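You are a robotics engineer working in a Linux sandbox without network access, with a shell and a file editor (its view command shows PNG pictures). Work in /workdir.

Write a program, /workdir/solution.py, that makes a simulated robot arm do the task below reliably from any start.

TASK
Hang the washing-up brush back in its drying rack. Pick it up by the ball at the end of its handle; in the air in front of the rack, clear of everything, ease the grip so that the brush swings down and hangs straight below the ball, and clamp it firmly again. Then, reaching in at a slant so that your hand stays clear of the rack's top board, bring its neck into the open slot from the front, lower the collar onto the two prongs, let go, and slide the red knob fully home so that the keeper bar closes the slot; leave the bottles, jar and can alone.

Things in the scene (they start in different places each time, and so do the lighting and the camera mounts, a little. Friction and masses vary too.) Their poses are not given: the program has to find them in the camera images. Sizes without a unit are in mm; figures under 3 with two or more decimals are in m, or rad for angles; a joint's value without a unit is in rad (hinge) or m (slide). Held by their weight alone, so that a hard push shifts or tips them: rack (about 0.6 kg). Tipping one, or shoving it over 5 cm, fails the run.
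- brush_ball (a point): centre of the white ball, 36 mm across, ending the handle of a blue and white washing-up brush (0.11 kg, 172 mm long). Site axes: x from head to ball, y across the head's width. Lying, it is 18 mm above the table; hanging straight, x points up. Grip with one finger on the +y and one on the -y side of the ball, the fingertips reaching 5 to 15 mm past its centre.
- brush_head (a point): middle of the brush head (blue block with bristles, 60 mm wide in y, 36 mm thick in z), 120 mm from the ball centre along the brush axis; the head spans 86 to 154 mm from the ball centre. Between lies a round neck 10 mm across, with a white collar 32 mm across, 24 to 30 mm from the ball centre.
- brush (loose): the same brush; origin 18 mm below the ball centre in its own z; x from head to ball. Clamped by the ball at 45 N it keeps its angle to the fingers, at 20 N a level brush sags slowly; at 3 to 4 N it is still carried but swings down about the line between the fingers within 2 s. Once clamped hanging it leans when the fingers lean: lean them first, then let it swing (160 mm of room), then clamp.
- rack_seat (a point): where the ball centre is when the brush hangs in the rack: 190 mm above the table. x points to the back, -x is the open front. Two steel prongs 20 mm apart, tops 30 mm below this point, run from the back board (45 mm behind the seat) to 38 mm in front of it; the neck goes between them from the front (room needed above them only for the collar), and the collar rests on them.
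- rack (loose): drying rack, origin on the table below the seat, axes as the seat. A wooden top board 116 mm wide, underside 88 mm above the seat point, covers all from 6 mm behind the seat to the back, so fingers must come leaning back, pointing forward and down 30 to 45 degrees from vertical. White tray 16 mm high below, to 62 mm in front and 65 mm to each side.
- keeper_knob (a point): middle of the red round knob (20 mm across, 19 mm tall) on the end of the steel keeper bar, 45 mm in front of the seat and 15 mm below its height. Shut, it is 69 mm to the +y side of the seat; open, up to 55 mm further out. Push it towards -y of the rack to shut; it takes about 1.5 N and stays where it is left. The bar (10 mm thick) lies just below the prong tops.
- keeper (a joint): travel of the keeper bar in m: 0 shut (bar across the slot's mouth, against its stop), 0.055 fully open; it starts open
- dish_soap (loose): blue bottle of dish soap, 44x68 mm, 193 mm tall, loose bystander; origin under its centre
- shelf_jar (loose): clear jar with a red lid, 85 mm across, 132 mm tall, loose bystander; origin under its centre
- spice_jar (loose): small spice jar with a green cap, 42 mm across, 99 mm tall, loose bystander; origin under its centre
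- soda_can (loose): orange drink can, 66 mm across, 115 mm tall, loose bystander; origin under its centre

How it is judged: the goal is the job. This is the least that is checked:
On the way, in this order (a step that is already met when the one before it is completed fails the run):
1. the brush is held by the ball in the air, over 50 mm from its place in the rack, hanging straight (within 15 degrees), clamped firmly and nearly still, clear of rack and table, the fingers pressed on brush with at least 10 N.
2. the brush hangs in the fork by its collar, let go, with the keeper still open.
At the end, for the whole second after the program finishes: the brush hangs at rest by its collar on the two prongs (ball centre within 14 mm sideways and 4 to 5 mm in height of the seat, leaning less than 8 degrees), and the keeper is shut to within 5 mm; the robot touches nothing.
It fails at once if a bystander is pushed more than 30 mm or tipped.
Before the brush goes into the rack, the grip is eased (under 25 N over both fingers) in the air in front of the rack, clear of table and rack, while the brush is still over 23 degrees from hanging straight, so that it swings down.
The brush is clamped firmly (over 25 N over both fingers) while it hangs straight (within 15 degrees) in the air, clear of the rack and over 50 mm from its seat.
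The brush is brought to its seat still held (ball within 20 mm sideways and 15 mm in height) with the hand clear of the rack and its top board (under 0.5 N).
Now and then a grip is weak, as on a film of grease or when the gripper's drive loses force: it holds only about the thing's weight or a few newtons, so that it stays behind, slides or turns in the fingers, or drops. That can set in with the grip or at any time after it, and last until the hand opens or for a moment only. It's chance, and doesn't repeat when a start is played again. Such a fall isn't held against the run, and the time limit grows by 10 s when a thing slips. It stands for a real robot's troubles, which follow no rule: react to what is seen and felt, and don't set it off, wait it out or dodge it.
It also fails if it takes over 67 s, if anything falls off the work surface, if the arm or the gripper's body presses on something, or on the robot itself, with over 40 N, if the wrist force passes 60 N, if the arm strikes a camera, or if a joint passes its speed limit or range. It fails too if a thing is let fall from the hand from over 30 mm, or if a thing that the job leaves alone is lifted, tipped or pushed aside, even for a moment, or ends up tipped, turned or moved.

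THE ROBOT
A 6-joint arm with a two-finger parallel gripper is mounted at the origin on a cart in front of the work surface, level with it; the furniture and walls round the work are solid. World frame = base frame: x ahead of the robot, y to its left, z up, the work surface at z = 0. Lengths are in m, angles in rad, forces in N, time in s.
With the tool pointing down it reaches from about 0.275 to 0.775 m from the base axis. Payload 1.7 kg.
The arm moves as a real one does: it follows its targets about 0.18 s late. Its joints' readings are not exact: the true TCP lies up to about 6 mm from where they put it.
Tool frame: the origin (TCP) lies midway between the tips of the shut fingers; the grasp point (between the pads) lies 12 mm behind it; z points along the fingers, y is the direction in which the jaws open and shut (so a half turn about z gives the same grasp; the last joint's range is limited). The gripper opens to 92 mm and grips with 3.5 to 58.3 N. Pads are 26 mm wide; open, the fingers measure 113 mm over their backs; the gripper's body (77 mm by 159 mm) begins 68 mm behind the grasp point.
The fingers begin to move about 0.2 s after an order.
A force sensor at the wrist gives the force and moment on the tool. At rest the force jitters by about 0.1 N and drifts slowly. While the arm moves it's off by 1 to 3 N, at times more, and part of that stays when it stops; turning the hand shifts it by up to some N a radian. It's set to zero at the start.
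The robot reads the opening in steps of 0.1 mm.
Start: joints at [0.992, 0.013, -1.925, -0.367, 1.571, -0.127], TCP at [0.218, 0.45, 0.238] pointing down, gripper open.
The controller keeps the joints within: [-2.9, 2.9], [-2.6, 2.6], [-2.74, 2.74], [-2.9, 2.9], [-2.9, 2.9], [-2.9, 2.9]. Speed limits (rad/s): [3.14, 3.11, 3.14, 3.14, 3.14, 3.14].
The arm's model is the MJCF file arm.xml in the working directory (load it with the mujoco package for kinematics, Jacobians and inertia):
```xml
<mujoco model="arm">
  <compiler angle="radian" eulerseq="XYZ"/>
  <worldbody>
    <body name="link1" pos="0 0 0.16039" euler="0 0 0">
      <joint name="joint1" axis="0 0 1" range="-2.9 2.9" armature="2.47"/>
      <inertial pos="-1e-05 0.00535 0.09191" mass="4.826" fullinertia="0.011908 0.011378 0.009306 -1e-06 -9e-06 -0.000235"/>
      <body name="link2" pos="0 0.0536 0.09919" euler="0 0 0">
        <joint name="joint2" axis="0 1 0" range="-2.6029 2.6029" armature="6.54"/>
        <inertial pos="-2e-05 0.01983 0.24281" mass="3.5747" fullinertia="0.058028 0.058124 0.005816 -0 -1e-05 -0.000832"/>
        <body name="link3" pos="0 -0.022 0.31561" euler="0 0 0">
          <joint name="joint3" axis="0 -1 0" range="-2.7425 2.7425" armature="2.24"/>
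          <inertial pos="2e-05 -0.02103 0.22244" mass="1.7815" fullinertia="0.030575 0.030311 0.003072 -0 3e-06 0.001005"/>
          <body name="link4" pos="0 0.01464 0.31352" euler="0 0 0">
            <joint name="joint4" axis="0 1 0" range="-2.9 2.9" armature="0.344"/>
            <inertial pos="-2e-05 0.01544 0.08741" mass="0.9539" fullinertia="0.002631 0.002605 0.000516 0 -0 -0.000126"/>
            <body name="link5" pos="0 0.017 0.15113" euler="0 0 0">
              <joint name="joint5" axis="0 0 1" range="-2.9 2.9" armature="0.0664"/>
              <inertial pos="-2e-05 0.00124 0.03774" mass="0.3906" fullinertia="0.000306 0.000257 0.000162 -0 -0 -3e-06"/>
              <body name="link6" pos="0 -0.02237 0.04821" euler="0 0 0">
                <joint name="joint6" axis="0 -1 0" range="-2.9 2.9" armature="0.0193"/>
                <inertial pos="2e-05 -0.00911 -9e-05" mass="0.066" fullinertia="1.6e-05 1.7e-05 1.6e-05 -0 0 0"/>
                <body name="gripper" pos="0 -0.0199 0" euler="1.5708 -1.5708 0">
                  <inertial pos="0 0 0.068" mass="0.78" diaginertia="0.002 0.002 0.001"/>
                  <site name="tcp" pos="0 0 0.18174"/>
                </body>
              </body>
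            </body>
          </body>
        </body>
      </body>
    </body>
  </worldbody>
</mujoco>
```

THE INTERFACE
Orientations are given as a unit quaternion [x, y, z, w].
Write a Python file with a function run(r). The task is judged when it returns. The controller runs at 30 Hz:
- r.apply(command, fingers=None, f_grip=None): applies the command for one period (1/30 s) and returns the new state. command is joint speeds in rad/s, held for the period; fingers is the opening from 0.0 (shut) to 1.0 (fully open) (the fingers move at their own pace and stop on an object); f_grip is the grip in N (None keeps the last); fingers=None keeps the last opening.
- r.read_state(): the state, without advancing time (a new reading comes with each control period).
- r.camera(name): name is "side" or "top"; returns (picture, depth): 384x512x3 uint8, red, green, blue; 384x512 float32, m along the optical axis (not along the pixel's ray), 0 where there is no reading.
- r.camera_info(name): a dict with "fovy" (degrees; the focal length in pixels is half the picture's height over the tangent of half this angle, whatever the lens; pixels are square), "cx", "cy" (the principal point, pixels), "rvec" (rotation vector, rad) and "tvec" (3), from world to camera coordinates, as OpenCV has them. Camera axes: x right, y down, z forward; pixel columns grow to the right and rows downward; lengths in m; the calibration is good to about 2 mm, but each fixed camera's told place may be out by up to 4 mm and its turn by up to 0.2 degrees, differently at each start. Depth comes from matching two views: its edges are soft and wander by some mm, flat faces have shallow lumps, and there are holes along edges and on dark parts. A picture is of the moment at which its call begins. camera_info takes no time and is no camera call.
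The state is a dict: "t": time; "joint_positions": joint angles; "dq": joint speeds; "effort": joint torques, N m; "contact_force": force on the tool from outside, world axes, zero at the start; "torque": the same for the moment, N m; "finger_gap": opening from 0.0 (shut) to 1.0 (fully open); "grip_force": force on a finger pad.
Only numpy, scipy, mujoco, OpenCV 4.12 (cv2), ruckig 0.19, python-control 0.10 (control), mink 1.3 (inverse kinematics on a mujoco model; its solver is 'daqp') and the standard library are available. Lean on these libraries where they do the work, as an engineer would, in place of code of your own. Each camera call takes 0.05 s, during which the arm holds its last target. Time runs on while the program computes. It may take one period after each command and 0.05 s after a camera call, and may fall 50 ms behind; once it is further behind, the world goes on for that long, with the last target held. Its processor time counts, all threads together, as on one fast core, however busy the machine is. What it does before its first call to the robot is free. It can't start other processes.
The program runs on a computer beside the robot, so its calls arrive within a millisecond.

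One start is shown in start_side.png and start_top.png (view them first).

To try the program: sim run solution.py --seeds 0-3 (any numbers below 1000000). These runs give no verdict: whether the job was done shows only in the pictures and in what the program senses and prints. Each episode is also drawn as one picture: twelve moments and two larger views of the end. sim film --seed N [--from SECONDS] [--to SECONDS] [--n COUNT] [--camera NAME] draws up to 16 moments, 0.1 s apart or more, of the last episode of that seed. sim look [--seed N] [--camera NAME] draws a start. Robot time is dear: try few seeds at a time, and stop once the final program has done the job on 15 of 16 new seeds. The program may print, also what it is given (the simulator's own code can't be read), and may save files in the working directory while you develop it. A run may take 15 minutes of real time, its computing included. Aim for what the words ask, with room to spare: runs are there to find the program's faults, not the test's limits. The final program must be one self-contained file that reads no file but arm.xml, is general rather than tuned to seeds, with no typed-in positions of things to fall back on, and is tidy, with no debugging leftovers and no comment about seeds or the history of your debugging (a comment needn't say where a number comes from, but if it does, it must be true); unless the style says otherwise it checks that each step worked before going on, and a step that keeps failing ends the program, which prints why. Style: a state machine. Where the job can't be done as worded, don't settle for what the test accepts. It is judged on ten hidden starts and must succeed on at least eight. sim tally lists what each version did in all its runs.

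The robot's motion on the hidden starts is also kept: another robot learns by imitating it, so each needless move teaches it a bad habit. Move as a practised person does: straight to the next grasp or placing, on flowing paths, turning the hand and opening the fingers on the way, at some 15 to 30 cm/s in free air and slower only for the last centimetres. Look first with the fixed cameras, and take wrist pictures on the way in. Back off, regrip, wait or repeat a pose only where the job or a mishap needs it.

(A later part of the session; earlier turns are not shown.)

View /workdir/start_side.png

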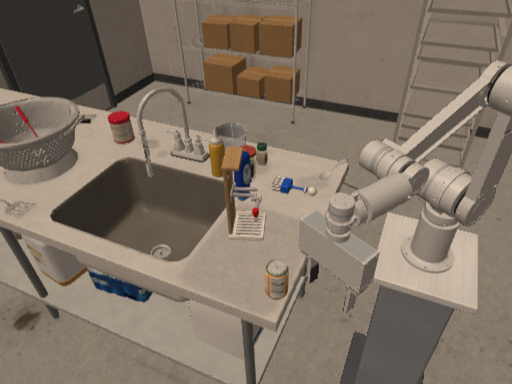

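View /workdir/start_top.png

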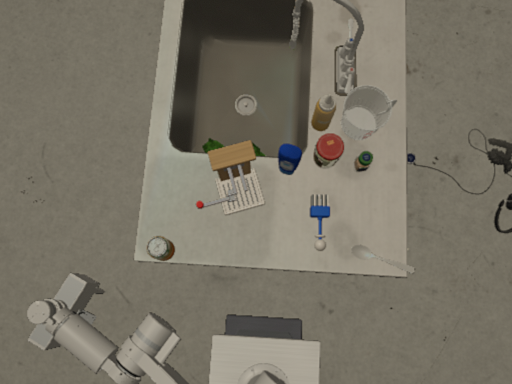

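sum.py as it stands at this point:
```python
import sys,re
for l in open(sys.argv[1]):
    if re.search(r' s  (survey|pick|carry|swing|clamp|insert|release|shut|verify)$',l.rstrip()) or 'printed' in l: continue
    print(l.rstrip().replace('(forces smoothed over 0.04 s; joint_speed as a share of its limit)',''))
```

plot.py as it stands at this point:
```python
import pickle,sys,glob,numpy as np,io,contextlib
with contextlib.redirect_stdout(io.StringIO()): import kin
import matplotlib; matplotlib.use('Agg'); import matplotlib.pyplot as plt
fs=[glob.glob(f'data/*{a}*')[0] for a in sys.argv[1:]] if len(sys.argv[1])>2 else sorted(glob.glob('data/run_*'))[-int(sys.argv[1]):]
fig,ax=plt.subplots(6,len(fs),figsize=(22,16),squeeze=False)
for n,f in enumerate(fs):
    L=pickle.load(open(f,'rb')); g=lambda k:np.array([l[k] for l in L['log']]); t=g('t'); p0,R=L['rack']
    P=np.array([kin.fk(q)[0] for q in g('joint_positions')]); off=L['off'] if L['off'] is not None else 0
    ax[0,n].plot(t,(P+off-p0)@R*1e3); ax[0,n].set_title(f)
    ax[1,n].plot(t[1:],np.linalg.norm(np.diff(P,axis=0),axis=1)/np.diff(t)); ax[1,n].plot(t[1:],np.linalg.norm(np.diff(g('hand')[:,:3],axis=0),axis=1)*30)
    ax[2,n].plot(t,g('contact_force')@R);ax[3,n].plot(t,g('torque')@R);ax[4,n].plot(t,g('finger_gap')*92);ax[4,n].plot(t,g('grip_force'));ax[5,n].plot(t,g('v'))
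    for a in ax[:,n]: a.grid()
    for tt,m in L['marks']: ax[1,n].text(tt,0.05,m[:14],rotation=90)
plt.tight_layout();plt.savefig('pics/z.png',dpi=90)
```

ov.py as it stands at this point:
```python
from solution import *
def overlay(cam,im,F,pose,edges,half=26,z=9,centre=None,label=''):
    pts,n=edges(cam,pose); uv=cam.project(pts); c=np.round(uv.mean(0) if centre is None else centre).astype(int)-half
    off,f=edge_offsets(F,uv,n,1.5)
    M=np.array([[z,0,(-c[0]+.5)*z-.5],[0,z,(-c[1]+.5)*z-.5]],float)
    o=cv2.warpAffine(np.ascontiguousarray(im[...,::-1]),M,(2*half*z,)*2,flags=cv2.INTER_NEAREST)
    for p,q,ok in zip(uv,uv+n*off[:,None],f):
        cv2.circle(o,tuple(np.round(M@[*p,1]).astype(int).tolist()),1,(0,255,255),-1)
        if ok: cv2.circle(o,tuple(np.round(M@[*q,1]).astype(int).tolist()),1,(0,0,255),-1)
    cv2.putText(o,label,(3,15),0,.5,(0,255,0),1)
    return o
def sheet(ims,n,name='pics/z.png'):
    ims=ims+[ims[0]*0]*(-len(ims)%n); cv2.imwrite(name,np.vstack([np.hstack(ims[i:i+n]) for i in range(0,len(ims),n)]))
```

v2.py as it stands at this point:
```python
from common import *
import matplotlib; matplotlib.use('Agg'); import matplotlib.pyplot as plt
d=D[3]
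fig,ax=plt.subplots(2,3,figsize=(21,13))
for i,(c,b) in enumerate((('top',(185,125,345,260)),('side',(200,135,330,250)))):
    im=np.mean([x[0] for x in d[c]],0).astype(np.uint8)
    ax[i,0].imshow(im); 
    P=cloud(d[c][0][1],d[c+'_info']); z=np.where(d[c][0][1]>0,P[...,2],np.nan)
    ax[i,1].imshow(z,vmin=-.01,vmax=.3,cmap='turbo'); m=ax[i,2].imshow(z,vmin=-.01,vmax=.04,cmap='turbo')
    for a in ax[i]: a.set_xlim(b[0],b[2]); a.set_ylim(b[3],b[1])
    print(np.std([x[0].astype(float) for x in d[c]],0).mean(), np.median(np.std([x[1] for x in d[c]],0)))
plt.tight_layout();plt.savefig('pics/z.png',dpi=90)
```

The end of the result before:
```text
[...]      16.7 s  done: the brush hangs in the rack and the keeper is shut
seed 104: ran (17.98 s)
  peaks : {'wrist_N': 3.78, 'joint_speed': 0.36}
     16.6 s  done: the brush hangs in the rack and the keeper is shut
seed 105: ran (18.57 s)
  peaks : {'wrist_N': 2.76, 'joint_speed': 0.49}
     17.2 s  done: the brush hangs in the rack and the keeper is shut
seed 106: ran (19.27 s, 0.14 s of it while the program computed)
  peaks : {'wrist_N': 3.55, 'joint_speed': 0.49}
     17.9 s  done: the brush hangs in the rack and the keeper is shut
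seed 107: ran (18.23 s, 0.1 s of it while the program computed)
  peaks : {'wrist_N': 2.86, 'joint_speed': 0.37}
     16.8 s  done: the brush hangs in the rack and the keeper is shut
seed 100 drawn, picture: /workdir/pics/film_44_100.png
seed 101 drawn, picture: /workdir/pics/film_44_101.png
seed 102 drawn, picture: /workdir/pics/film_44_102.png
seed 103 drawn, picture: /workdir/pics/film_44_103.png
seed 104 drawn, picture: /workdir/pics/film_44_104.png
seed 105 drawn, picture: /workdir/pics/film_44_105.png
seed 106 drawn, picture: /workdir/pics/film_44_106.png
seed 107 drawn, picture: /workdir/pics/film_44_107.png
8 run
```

```bash
cd /workdir; sim run solution.py --seeds 108-115 > f2.txt 2>&1; python sum.py f2.txt | grep -v drawn; sim film --seed 103 --from 4.2 --to 12.5 --n 16; python - <<'E'
import cv2,glob,numpy as np
ims=[]
for s in range(100,116):
    im=cv2.imread(sorted(glob.glob(f'pics/film_*_{s}.png'))[-1])
    a=np.hstack([im[800:990,170:400][:, :200],im[800:990,790:960]]); a=cv2.resize(a,None,fx=1.35,fy=1.35,interpolation=cv2.INTER_CUBIC); cv2.putText(a,str(s),(5,20),0,.7,(0,255,255),2); ims.append(a)
cv2.imwrite('pics/z.png',np.vstack([np.hstack(ims[i:i+4]) for i in range(0,16,4)]))
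E
```

View /workdir/pics/z.png

```text
seed 108: ran (18.18 s, 0.12 s of it while the program computed)
  peaks : {'wrist_N': 3.12, 'joint_speed': 0.34}
     16.8 s  done: the brush hangs in the rack and the keeper is shut
seed 109: ran (19.0 s, 0.05 s of it while the program computed)
  peaks : {'wrist_N': 2.45, 'joint_speed': 0.5}
     17.6 s  done: the brush hangs in the rack and the keeper is shut
seed 110: ran (17.68 s, 0.18 s of it while the program computed)
  peaks : {'wrist_N': 1.69, 'joint_speed': 0.44}
      7.7 s  the clamp does not hold
      7.7 s  put_down
      7.7 s  search
     15.3 s  the clamp does not hold
     15.3 s  put_down
     15.3 s  search
     16.3 s  giving up: the brush lies where the hand cannot get at its ball
seed 111: ran (18.32 s)
  peaks : {'wrist_N': 4.31, 'joint_speed': 0.42}
     16.9 s  done: the brush hangs in the rack and the keeper is shut
seed 112: ran (9.88 s)
  peaks : {'wrist_N': 1.71, 'joint_speed': 0.32}
      7.5 s  the clamp does not hold
      7.5 s  put_down
      7.5 s  search
      8.5 s  giving up: the brush lies where the hand cannot get at its ball
seed 113: ran (18.36 s, 0.09 s of it while the program computed)
  peaks : {'wrist_N': 2.05, 'joint_speed': 0.47}
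     17.0 s  done: the brush hangs in the rack and the keeper is shut
seed 114: ran (18.23 s)
  peaks : {'wrist_N': 5.42, 'joint_speed': 0.5}
     16.8 s  done: the brush hangs in the rack and the keeper is shut
seed 115: ran (30.52 s, 0.05 s of it while the program computed)
  peaks : {'wrist_N': 3.85, 'joint_speed': 0.49}
     17.5 s  the keeper is not home
     20.7 s  the keeper is not home
     23.6 s  the keeper is not home
     26.4 s  the keeper is not home
     29.2 s  the keeper is not home
     29.2 s  giving up: step 'shut' keeps failing
8 run
picture: /workdir/pics/part_2_103.png
```

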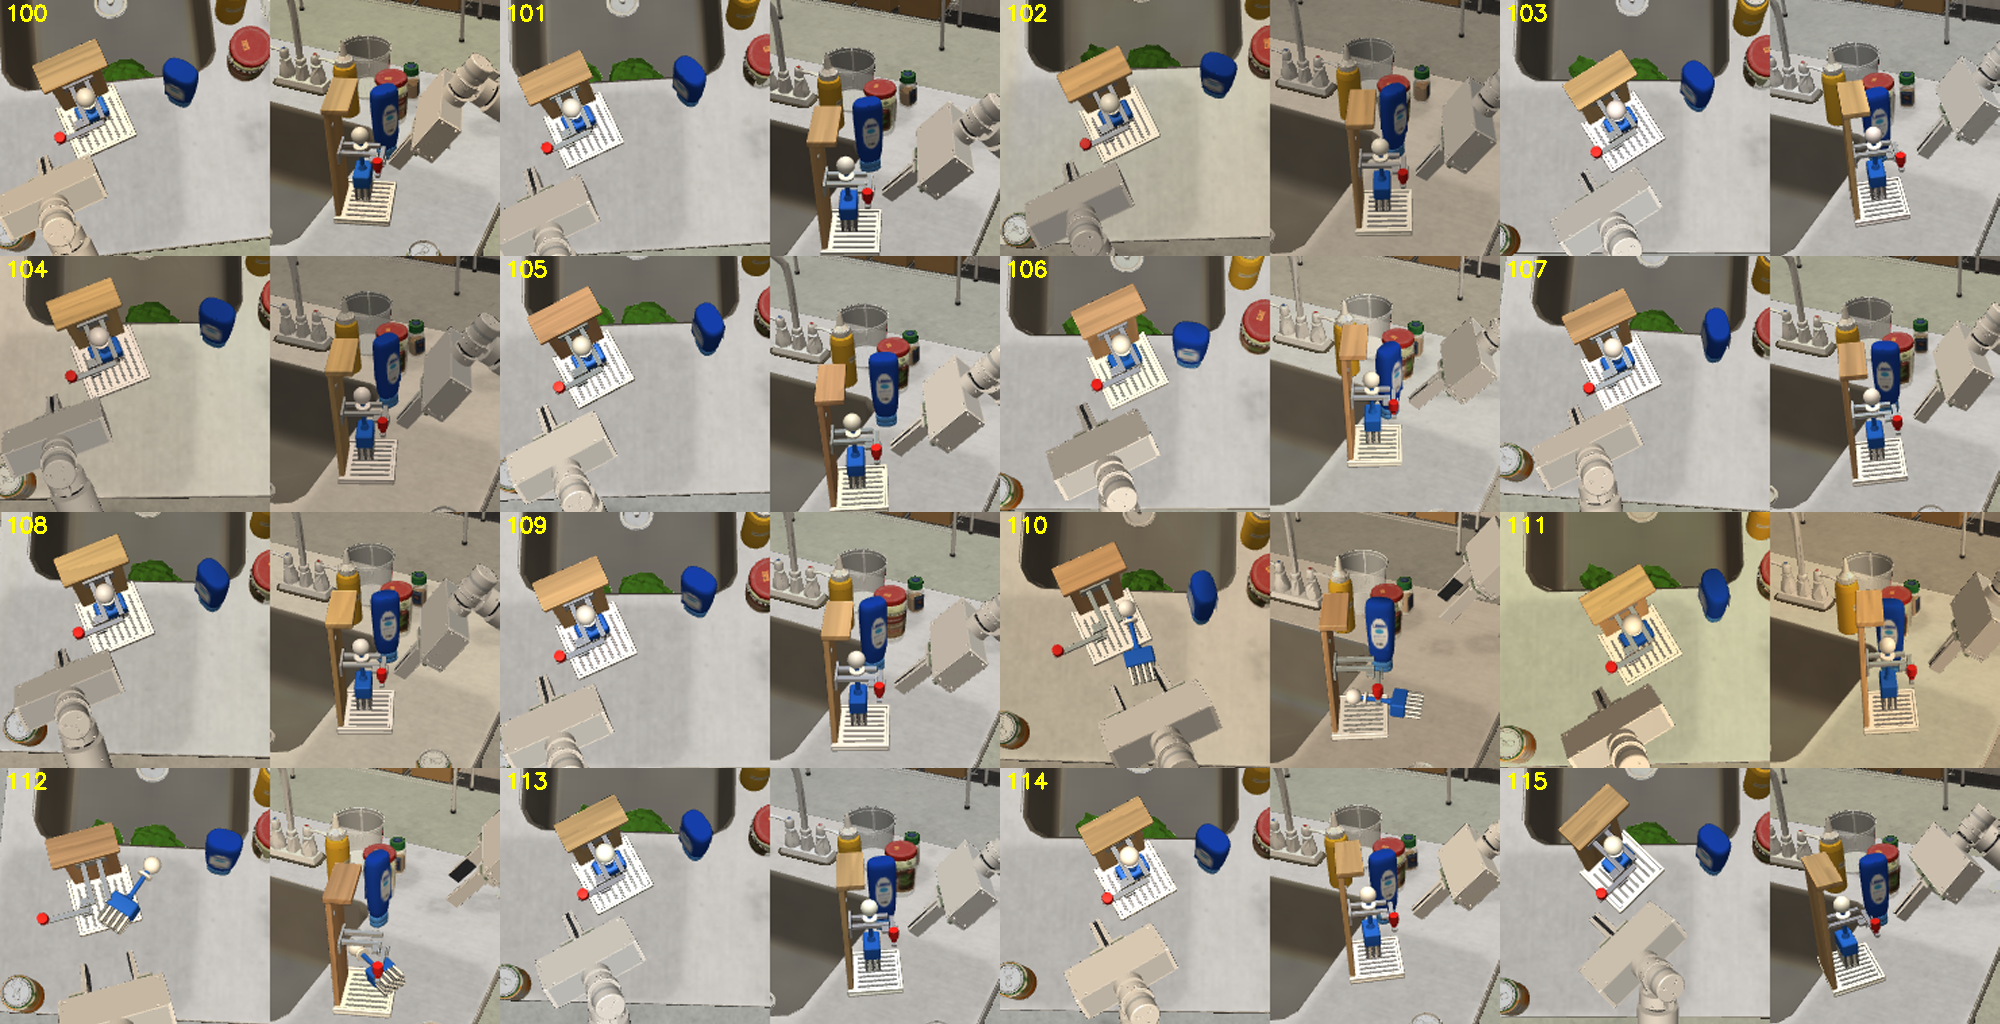

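```bash
cd /workdir; sim film --seed 110 --from 6.6 --to 8.1 --n 16;  sim film --seed 112 --from 6.5 --to 8.0 --n 16; grep -A22 "seed 110: ran" f2.txt; grep -A9 "seed 112: ran" f2.txt; cat solution.py devtail.py > dev.py; for s in 110 112 115; do sim run dev.py --seeds $s > out$s.txt 2>&1 & done; wait; cat out110.txt out112.txt out115.txt; python plot.py 3
```

View /workdir/pics/z.png

```text
picture: /workdir/pics/part_3_110.png
picture: /workdir/pics/part_4_112.png
seed 110: ran (17.68 s, 0.18 s of it while the program computed)
  peaks (forces smoothed over 0.04 s; joint_speed as a share of its limit): {'wrist_N': 1.69, 'joint_speed': 0.44}
  printed:
      0.0 s  survey
      0.0 s  pick
      4.8 s  carry
      7.4 s  swing
      7.6 s  clamp
      7.7 s  the clamp does not hold
      7.7 s  put_down
      7.7 s  search
      8.6 s  pick
     12.8 s  carry
     15.0 s  swing
     15.2 s  clamp
     15.3 s  the clamp does not hold
     15.3 s  put_down
     15.3 s  search
     16.3 s  pick
     16.3 s  giving up: the brush lies where the hand cannot get at its ball
seed 111: ran (18.32 s)
  peaks (forces smoothed over 0.04 s; joint_speed as a share of its limit): {'wrist_N': 4.31, 'joint_speed': 0.42}
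  printed:
seed 112: ran (9.88 s)
  peaks (forces smoothed over 0.04 s; joint_speed as a share of its limit): {'wrist_N': 1.71, 'joint_speed': 0.32}
  printed:
      0.0 s  survey
      0.0 s  pick
      4.2 s  carry
      6.6 s  swing
      7.5 s  clamp
      7.5 s  the clamp does not hold
      7.5 s  put_down
seed 110: ran (34.52 s)
  peaks (forces smoothed over 0.04 s; joint_speed as a share of its limit): {'wrist_N': 23.98, 'joint_speed': 0.64}
  printed:
      0.0 s  survey
          lying (array([ 489.1, -169.7,   34.2]), array([-23.3,  -1.2,  -2. ])) [0.95, 0.63] rack [620.8 156.4 190. ] 26.3 shift [-2.6  0.7]
      0.0 s  pick
      4.6 s  carry
          held 7.2:115 off [ 7.7 -0.   1.3] side -1.6 [0.83] gap 29.4
      7.2 s  swing
      7.4 s  clamp
      7.5 s  the clamp does not hold
      7.5 s  put_down
      7.5 s  search
          lying (array([474.5, 275.8,  35.9]), array([-129.9,    2.1,   -0.7])) [0.79, 0.53] rack [620.8 156.3 190. ] 26.3 shift [-2.6  0.7]
          lying (array([474.5, 275.8,  36.3]), array([-129.9,    2.3,   -0.7])) [0.79, 0.52] rack [620.8 156.3 190. ] 26.3 shift [-2.6  0.7]
      8.4 s  pick
     12.6 s  carry
     12.7 s  the brush slips in the fingers
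     12.7 s  put_down
     12.7 s  search
          near None [0.27]
          lying None [1.0] rack [620.8 156.3 190. ] 26.3 shift [-2.6  0.7]
          lying (array([482.7, 283.8,  33.8]), array([-133.2,    0.9,   -0.3])) [0.68, 0.35] rack [620.8 156.3 190. ] 26.3 shift [-2.6  0.7]
          lying (array([482.7, 283.8,  33.1]), array([-133.2,    0.6,   -0.3])) [0.68, 0.33] rack [620.8 156.3 190. ] 26.3 shift [-2.6  0.7]
     15.9 s  pick
     20.2 s  carry
     22.9 s  the brush has turned in the fingers on the way
     22.9 s  put_down
     27.9 s  search
          lying None [1.0] rack [620.8 156.3 190. ] 26.3 shift [-2.6  0.7]
          lying None [0.39, 0.51] rack [620.8 156.3 190. ] 26.3 shift [-2.6  0.7]
          lying None [0.41, 0.54] rack [620.8 156.3 190. ] 26.3 shift [-2.6  0.7]
     33.1 s  giving up: the brush is nowhere to be seen
          low-force phase: Fz dip -0.9 at t=7.32 f=9.7
    data/run_1799218065_5025.pkl
seed 110 drawn, picture: /workdir/pics/film_55_110.png
1 run
seed 112: ran (9.88 s)
  peaks (forces smoothed over 0.04 s; joint_speed as a share of its limit): {'wrist_N': 1.71, 'joint_speed': 0.32}
  printed:
      0.0 s  survey
          lying (array([471.6, -75.3,  28.1]), array([-10.7,  -1.1,  -0.4])) [0.95, 0.75] rack [589.6 197.9 190. ] 18.0 shift [1.5 0.3]
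      0.0 s  pick
      4.2 s  carry
          held 6.6:128 off [10.1 -0.  -0.8] side -2.2 [1.0] gap 34.0
      6.6 s  swing
      7.5 s  clamp
      7.5 s  the clamp does not hold
      7.5 s  put_down
      7.5 s  search
          lying (array([658.8, 102.8,  38.7]), array([149.7,  -2.7,   2.4])) [0.83, 0.51] rack [589.8 197.9 190. ] 18.1 shift [1.5 0.3]
          lying (array([658.7, 102.9,  38.6]), array([149.7,  -2.7,   1.9])) [0.83, 0.53] rack [589.8 197.9 190. ] 18.2 shift [1.5 0.3]
      8.5 s  pick
      8.5 s  giving up: the brush lies where the hand cannot get at its ball
          low-force phase: Fz dip -0.3 at t=7.08 f=10.4
    data/run_1799218027_23051.pkl
seed 112 drawn, picture: /workdir/pics/film_54_112.png
1 run
seed 115: ran (30.37 s)
  peaks (forces smoothed over 0.04 s; joint_speed as a share of its limit): {'wrist_N': 4.53, 'joint_speed': 0.49}
  printed:
      0.0 s  survey
          lying (array([ 437.6, -106. ,   18. ]), array([-16.3,   0. ,  -0. ])) [1.0, 1.0] rack [613.7 165.9 190. ] 31.7 shift [-0.9 -0.4]
      0.0 s  pick
      4.3 s  carry
          held 6.8:129 off [-0.7 -0.  -0.2] side 0.1 [1.0] gap 34.5
      6.8 s  swing
      8.8 s  clamp
          held 6.8:129 7.8:-10 7.9:-10 8.1:-10 8.2:-9 8.3:-9 8.4:-9 8.5:-8 8.6:-7 8.8:-6 9.1:-8 off [-1.7  3.7 -0.4] side 1.8 [1.0, 1.0] gap 34.5
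      9.1 s  insert
     11.9 s  release
          hanging 0.4 [0.44] ball by arm [ 0.3 -0.2  1.3]
     12.2 s  shut
          rack moved [-0. -0.  0.] 0.0 deg knob 104.8
          rack moved [ 3.7 -9.6  0. ] 3.3 deg knob 87.2
     17.5 s  verify
          rack moved [ 3.3 -8.5  0. ] 3.2 deg knob 80.1
     17.5 s  the keeper is not home
     17.5 s  shut
          rack moved [ 0. -0.  0.] 0.0 deg knob 80.1
          rack moved [ 0.8 -2.5  0. ] 1.2 deg knob 78.4
     20.6 s  verify
          rack moved [ 1.7 -4.4  0. ] 1.8 deg knob 75.5
     20.6 s  the keeper is not home
     20.6 s  shut
          rack moved [ 0. -0.  0.] -0.0 deg knob 75.5
          rack moved [0. 0. 0.] -0.0 deg knob 75.2
     23.5 s  verify
          rack moved [ 1.2 -3.3  0. ] 1.6 deg knob 73.8
     23.5 s  the keeper is not home
     23.5 s  shut
          rack moved [-0. -0.  0.] 0.0 deg knob 73.9
          rack moved [-0.  0.  0.] -0.0 deg knob 73.8
     26.3 s  verify
          rack moved [ 0.8 -2.2  0. ] 1.0 deg knob 73.7
     26.3 s  the keeper is not home
     26.3 s  shut
          rack moved [0. 0. 0.] -0.0 deg knob 73.6
          rack moved [-0. -0.  0.] 0.0 deg knob 73.7
     29.0 s  verify
          rack moved [ 0.6 -1.6  0. ] 0.8 deg knob 73.5
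     29.0 s  the keeper is not home
     29.0 s  giving up: step 'shut' keeps failing
          low-force phase: Fz dip -0.2 at t=8.05 f=8.9
    data/run_1799218059_35573.pkl
seed 115 drawn, picture: /workdir/pics/film_53_115.png
1 run
```

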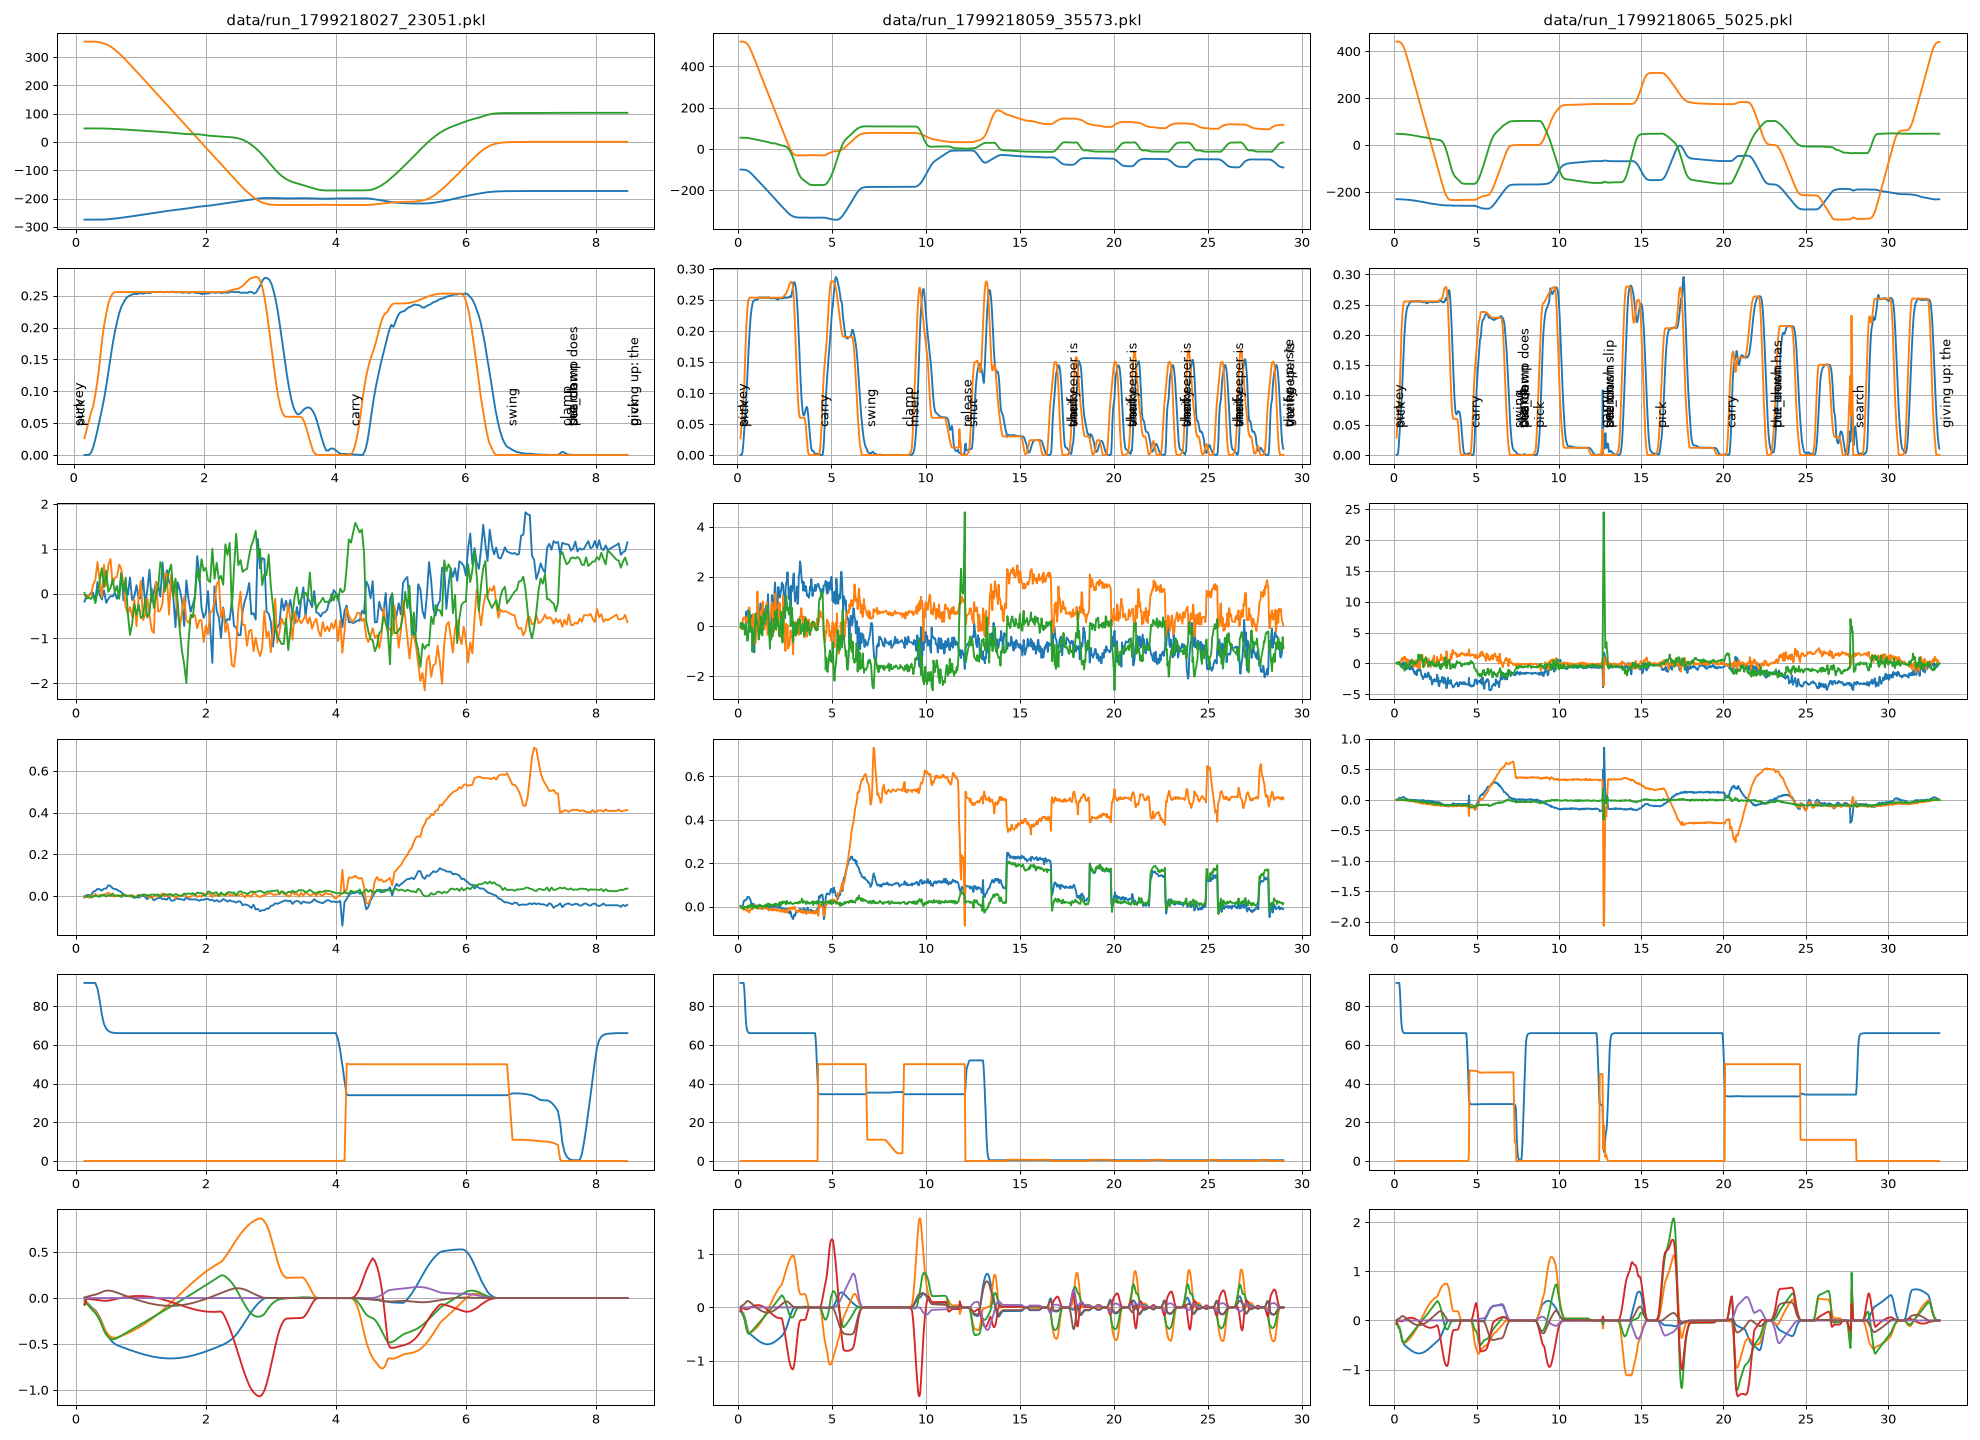

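```bash
cd /workdir; cat > t11.py <<'E'
import pickle,sys,glob
from ov import *
np.set_printoptions(precision=2,suppress=True,linewidth=200)
ims=[]
for key in ('_5025','_23051'):
    L=pickle.load(open(glob.glob(f'data/run_*{key}.pkl')[-1],'rb')); 
    class Fake:
        def camera_info(s,n): return L['info'][n]
        def camera(s,n):
            p=s.cur[n]; return p[2],(None if p[3] is None else p[3].astype(np.float32))
    r=Fake(); r.cur={p[1]:p for p in L['pics'][:2]}; e=Eyes(r); b=e.survey(np.zeros((1,3)))
    sp=e._look('side')[0]; tp=e._look('top')[0]; u=lambda x:x.clip(0,255).astype(np.uint8)
    ims.append(overlay(e.side,u(sp),sp[...,0]-.5*sp[...,2],e.rack,board_edges,24,10))
    fl,s=fit_pose(Pose(e.top.at_height(e.top.project(b.p),.018),turn('z',b.yaw)),e.ON_TABLE,[(e.top,blue_contrast(tp),blue_edges)]); print(s,fl.p,e.side_shift)
    ims.append(overlay(e.side,u(sp),blue_contrast(sp),fl,blue_edges,24,10))
    ims.append(overlay(e.top,u(tp),blue_contrast(tp),fl,blue_edges,24,10))
    k=e.rack.world([KNOB_X,e.knob_y,KNOB_Z]); o=overlay(e.side,u(sp),blue_contrast(sp),Pose(k,np.eye(3)),lambda c,p:(lambda O:(O.points,O.normals))(Outline(c,p.world(rod(-.0095,.0095,.01)[:,::-1]))),24,10); ims.append(o)
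sheet(ims,4)
E
python t11.py
```

View /workdir/pics/z.png

```text
[np.float64(1.0)] [ 0.49 -0.17  0.02] [-2.59  0.73]
[np.float64(1.0)] [ 0.47 -0.08  0.02] [1.5  0.26]
```

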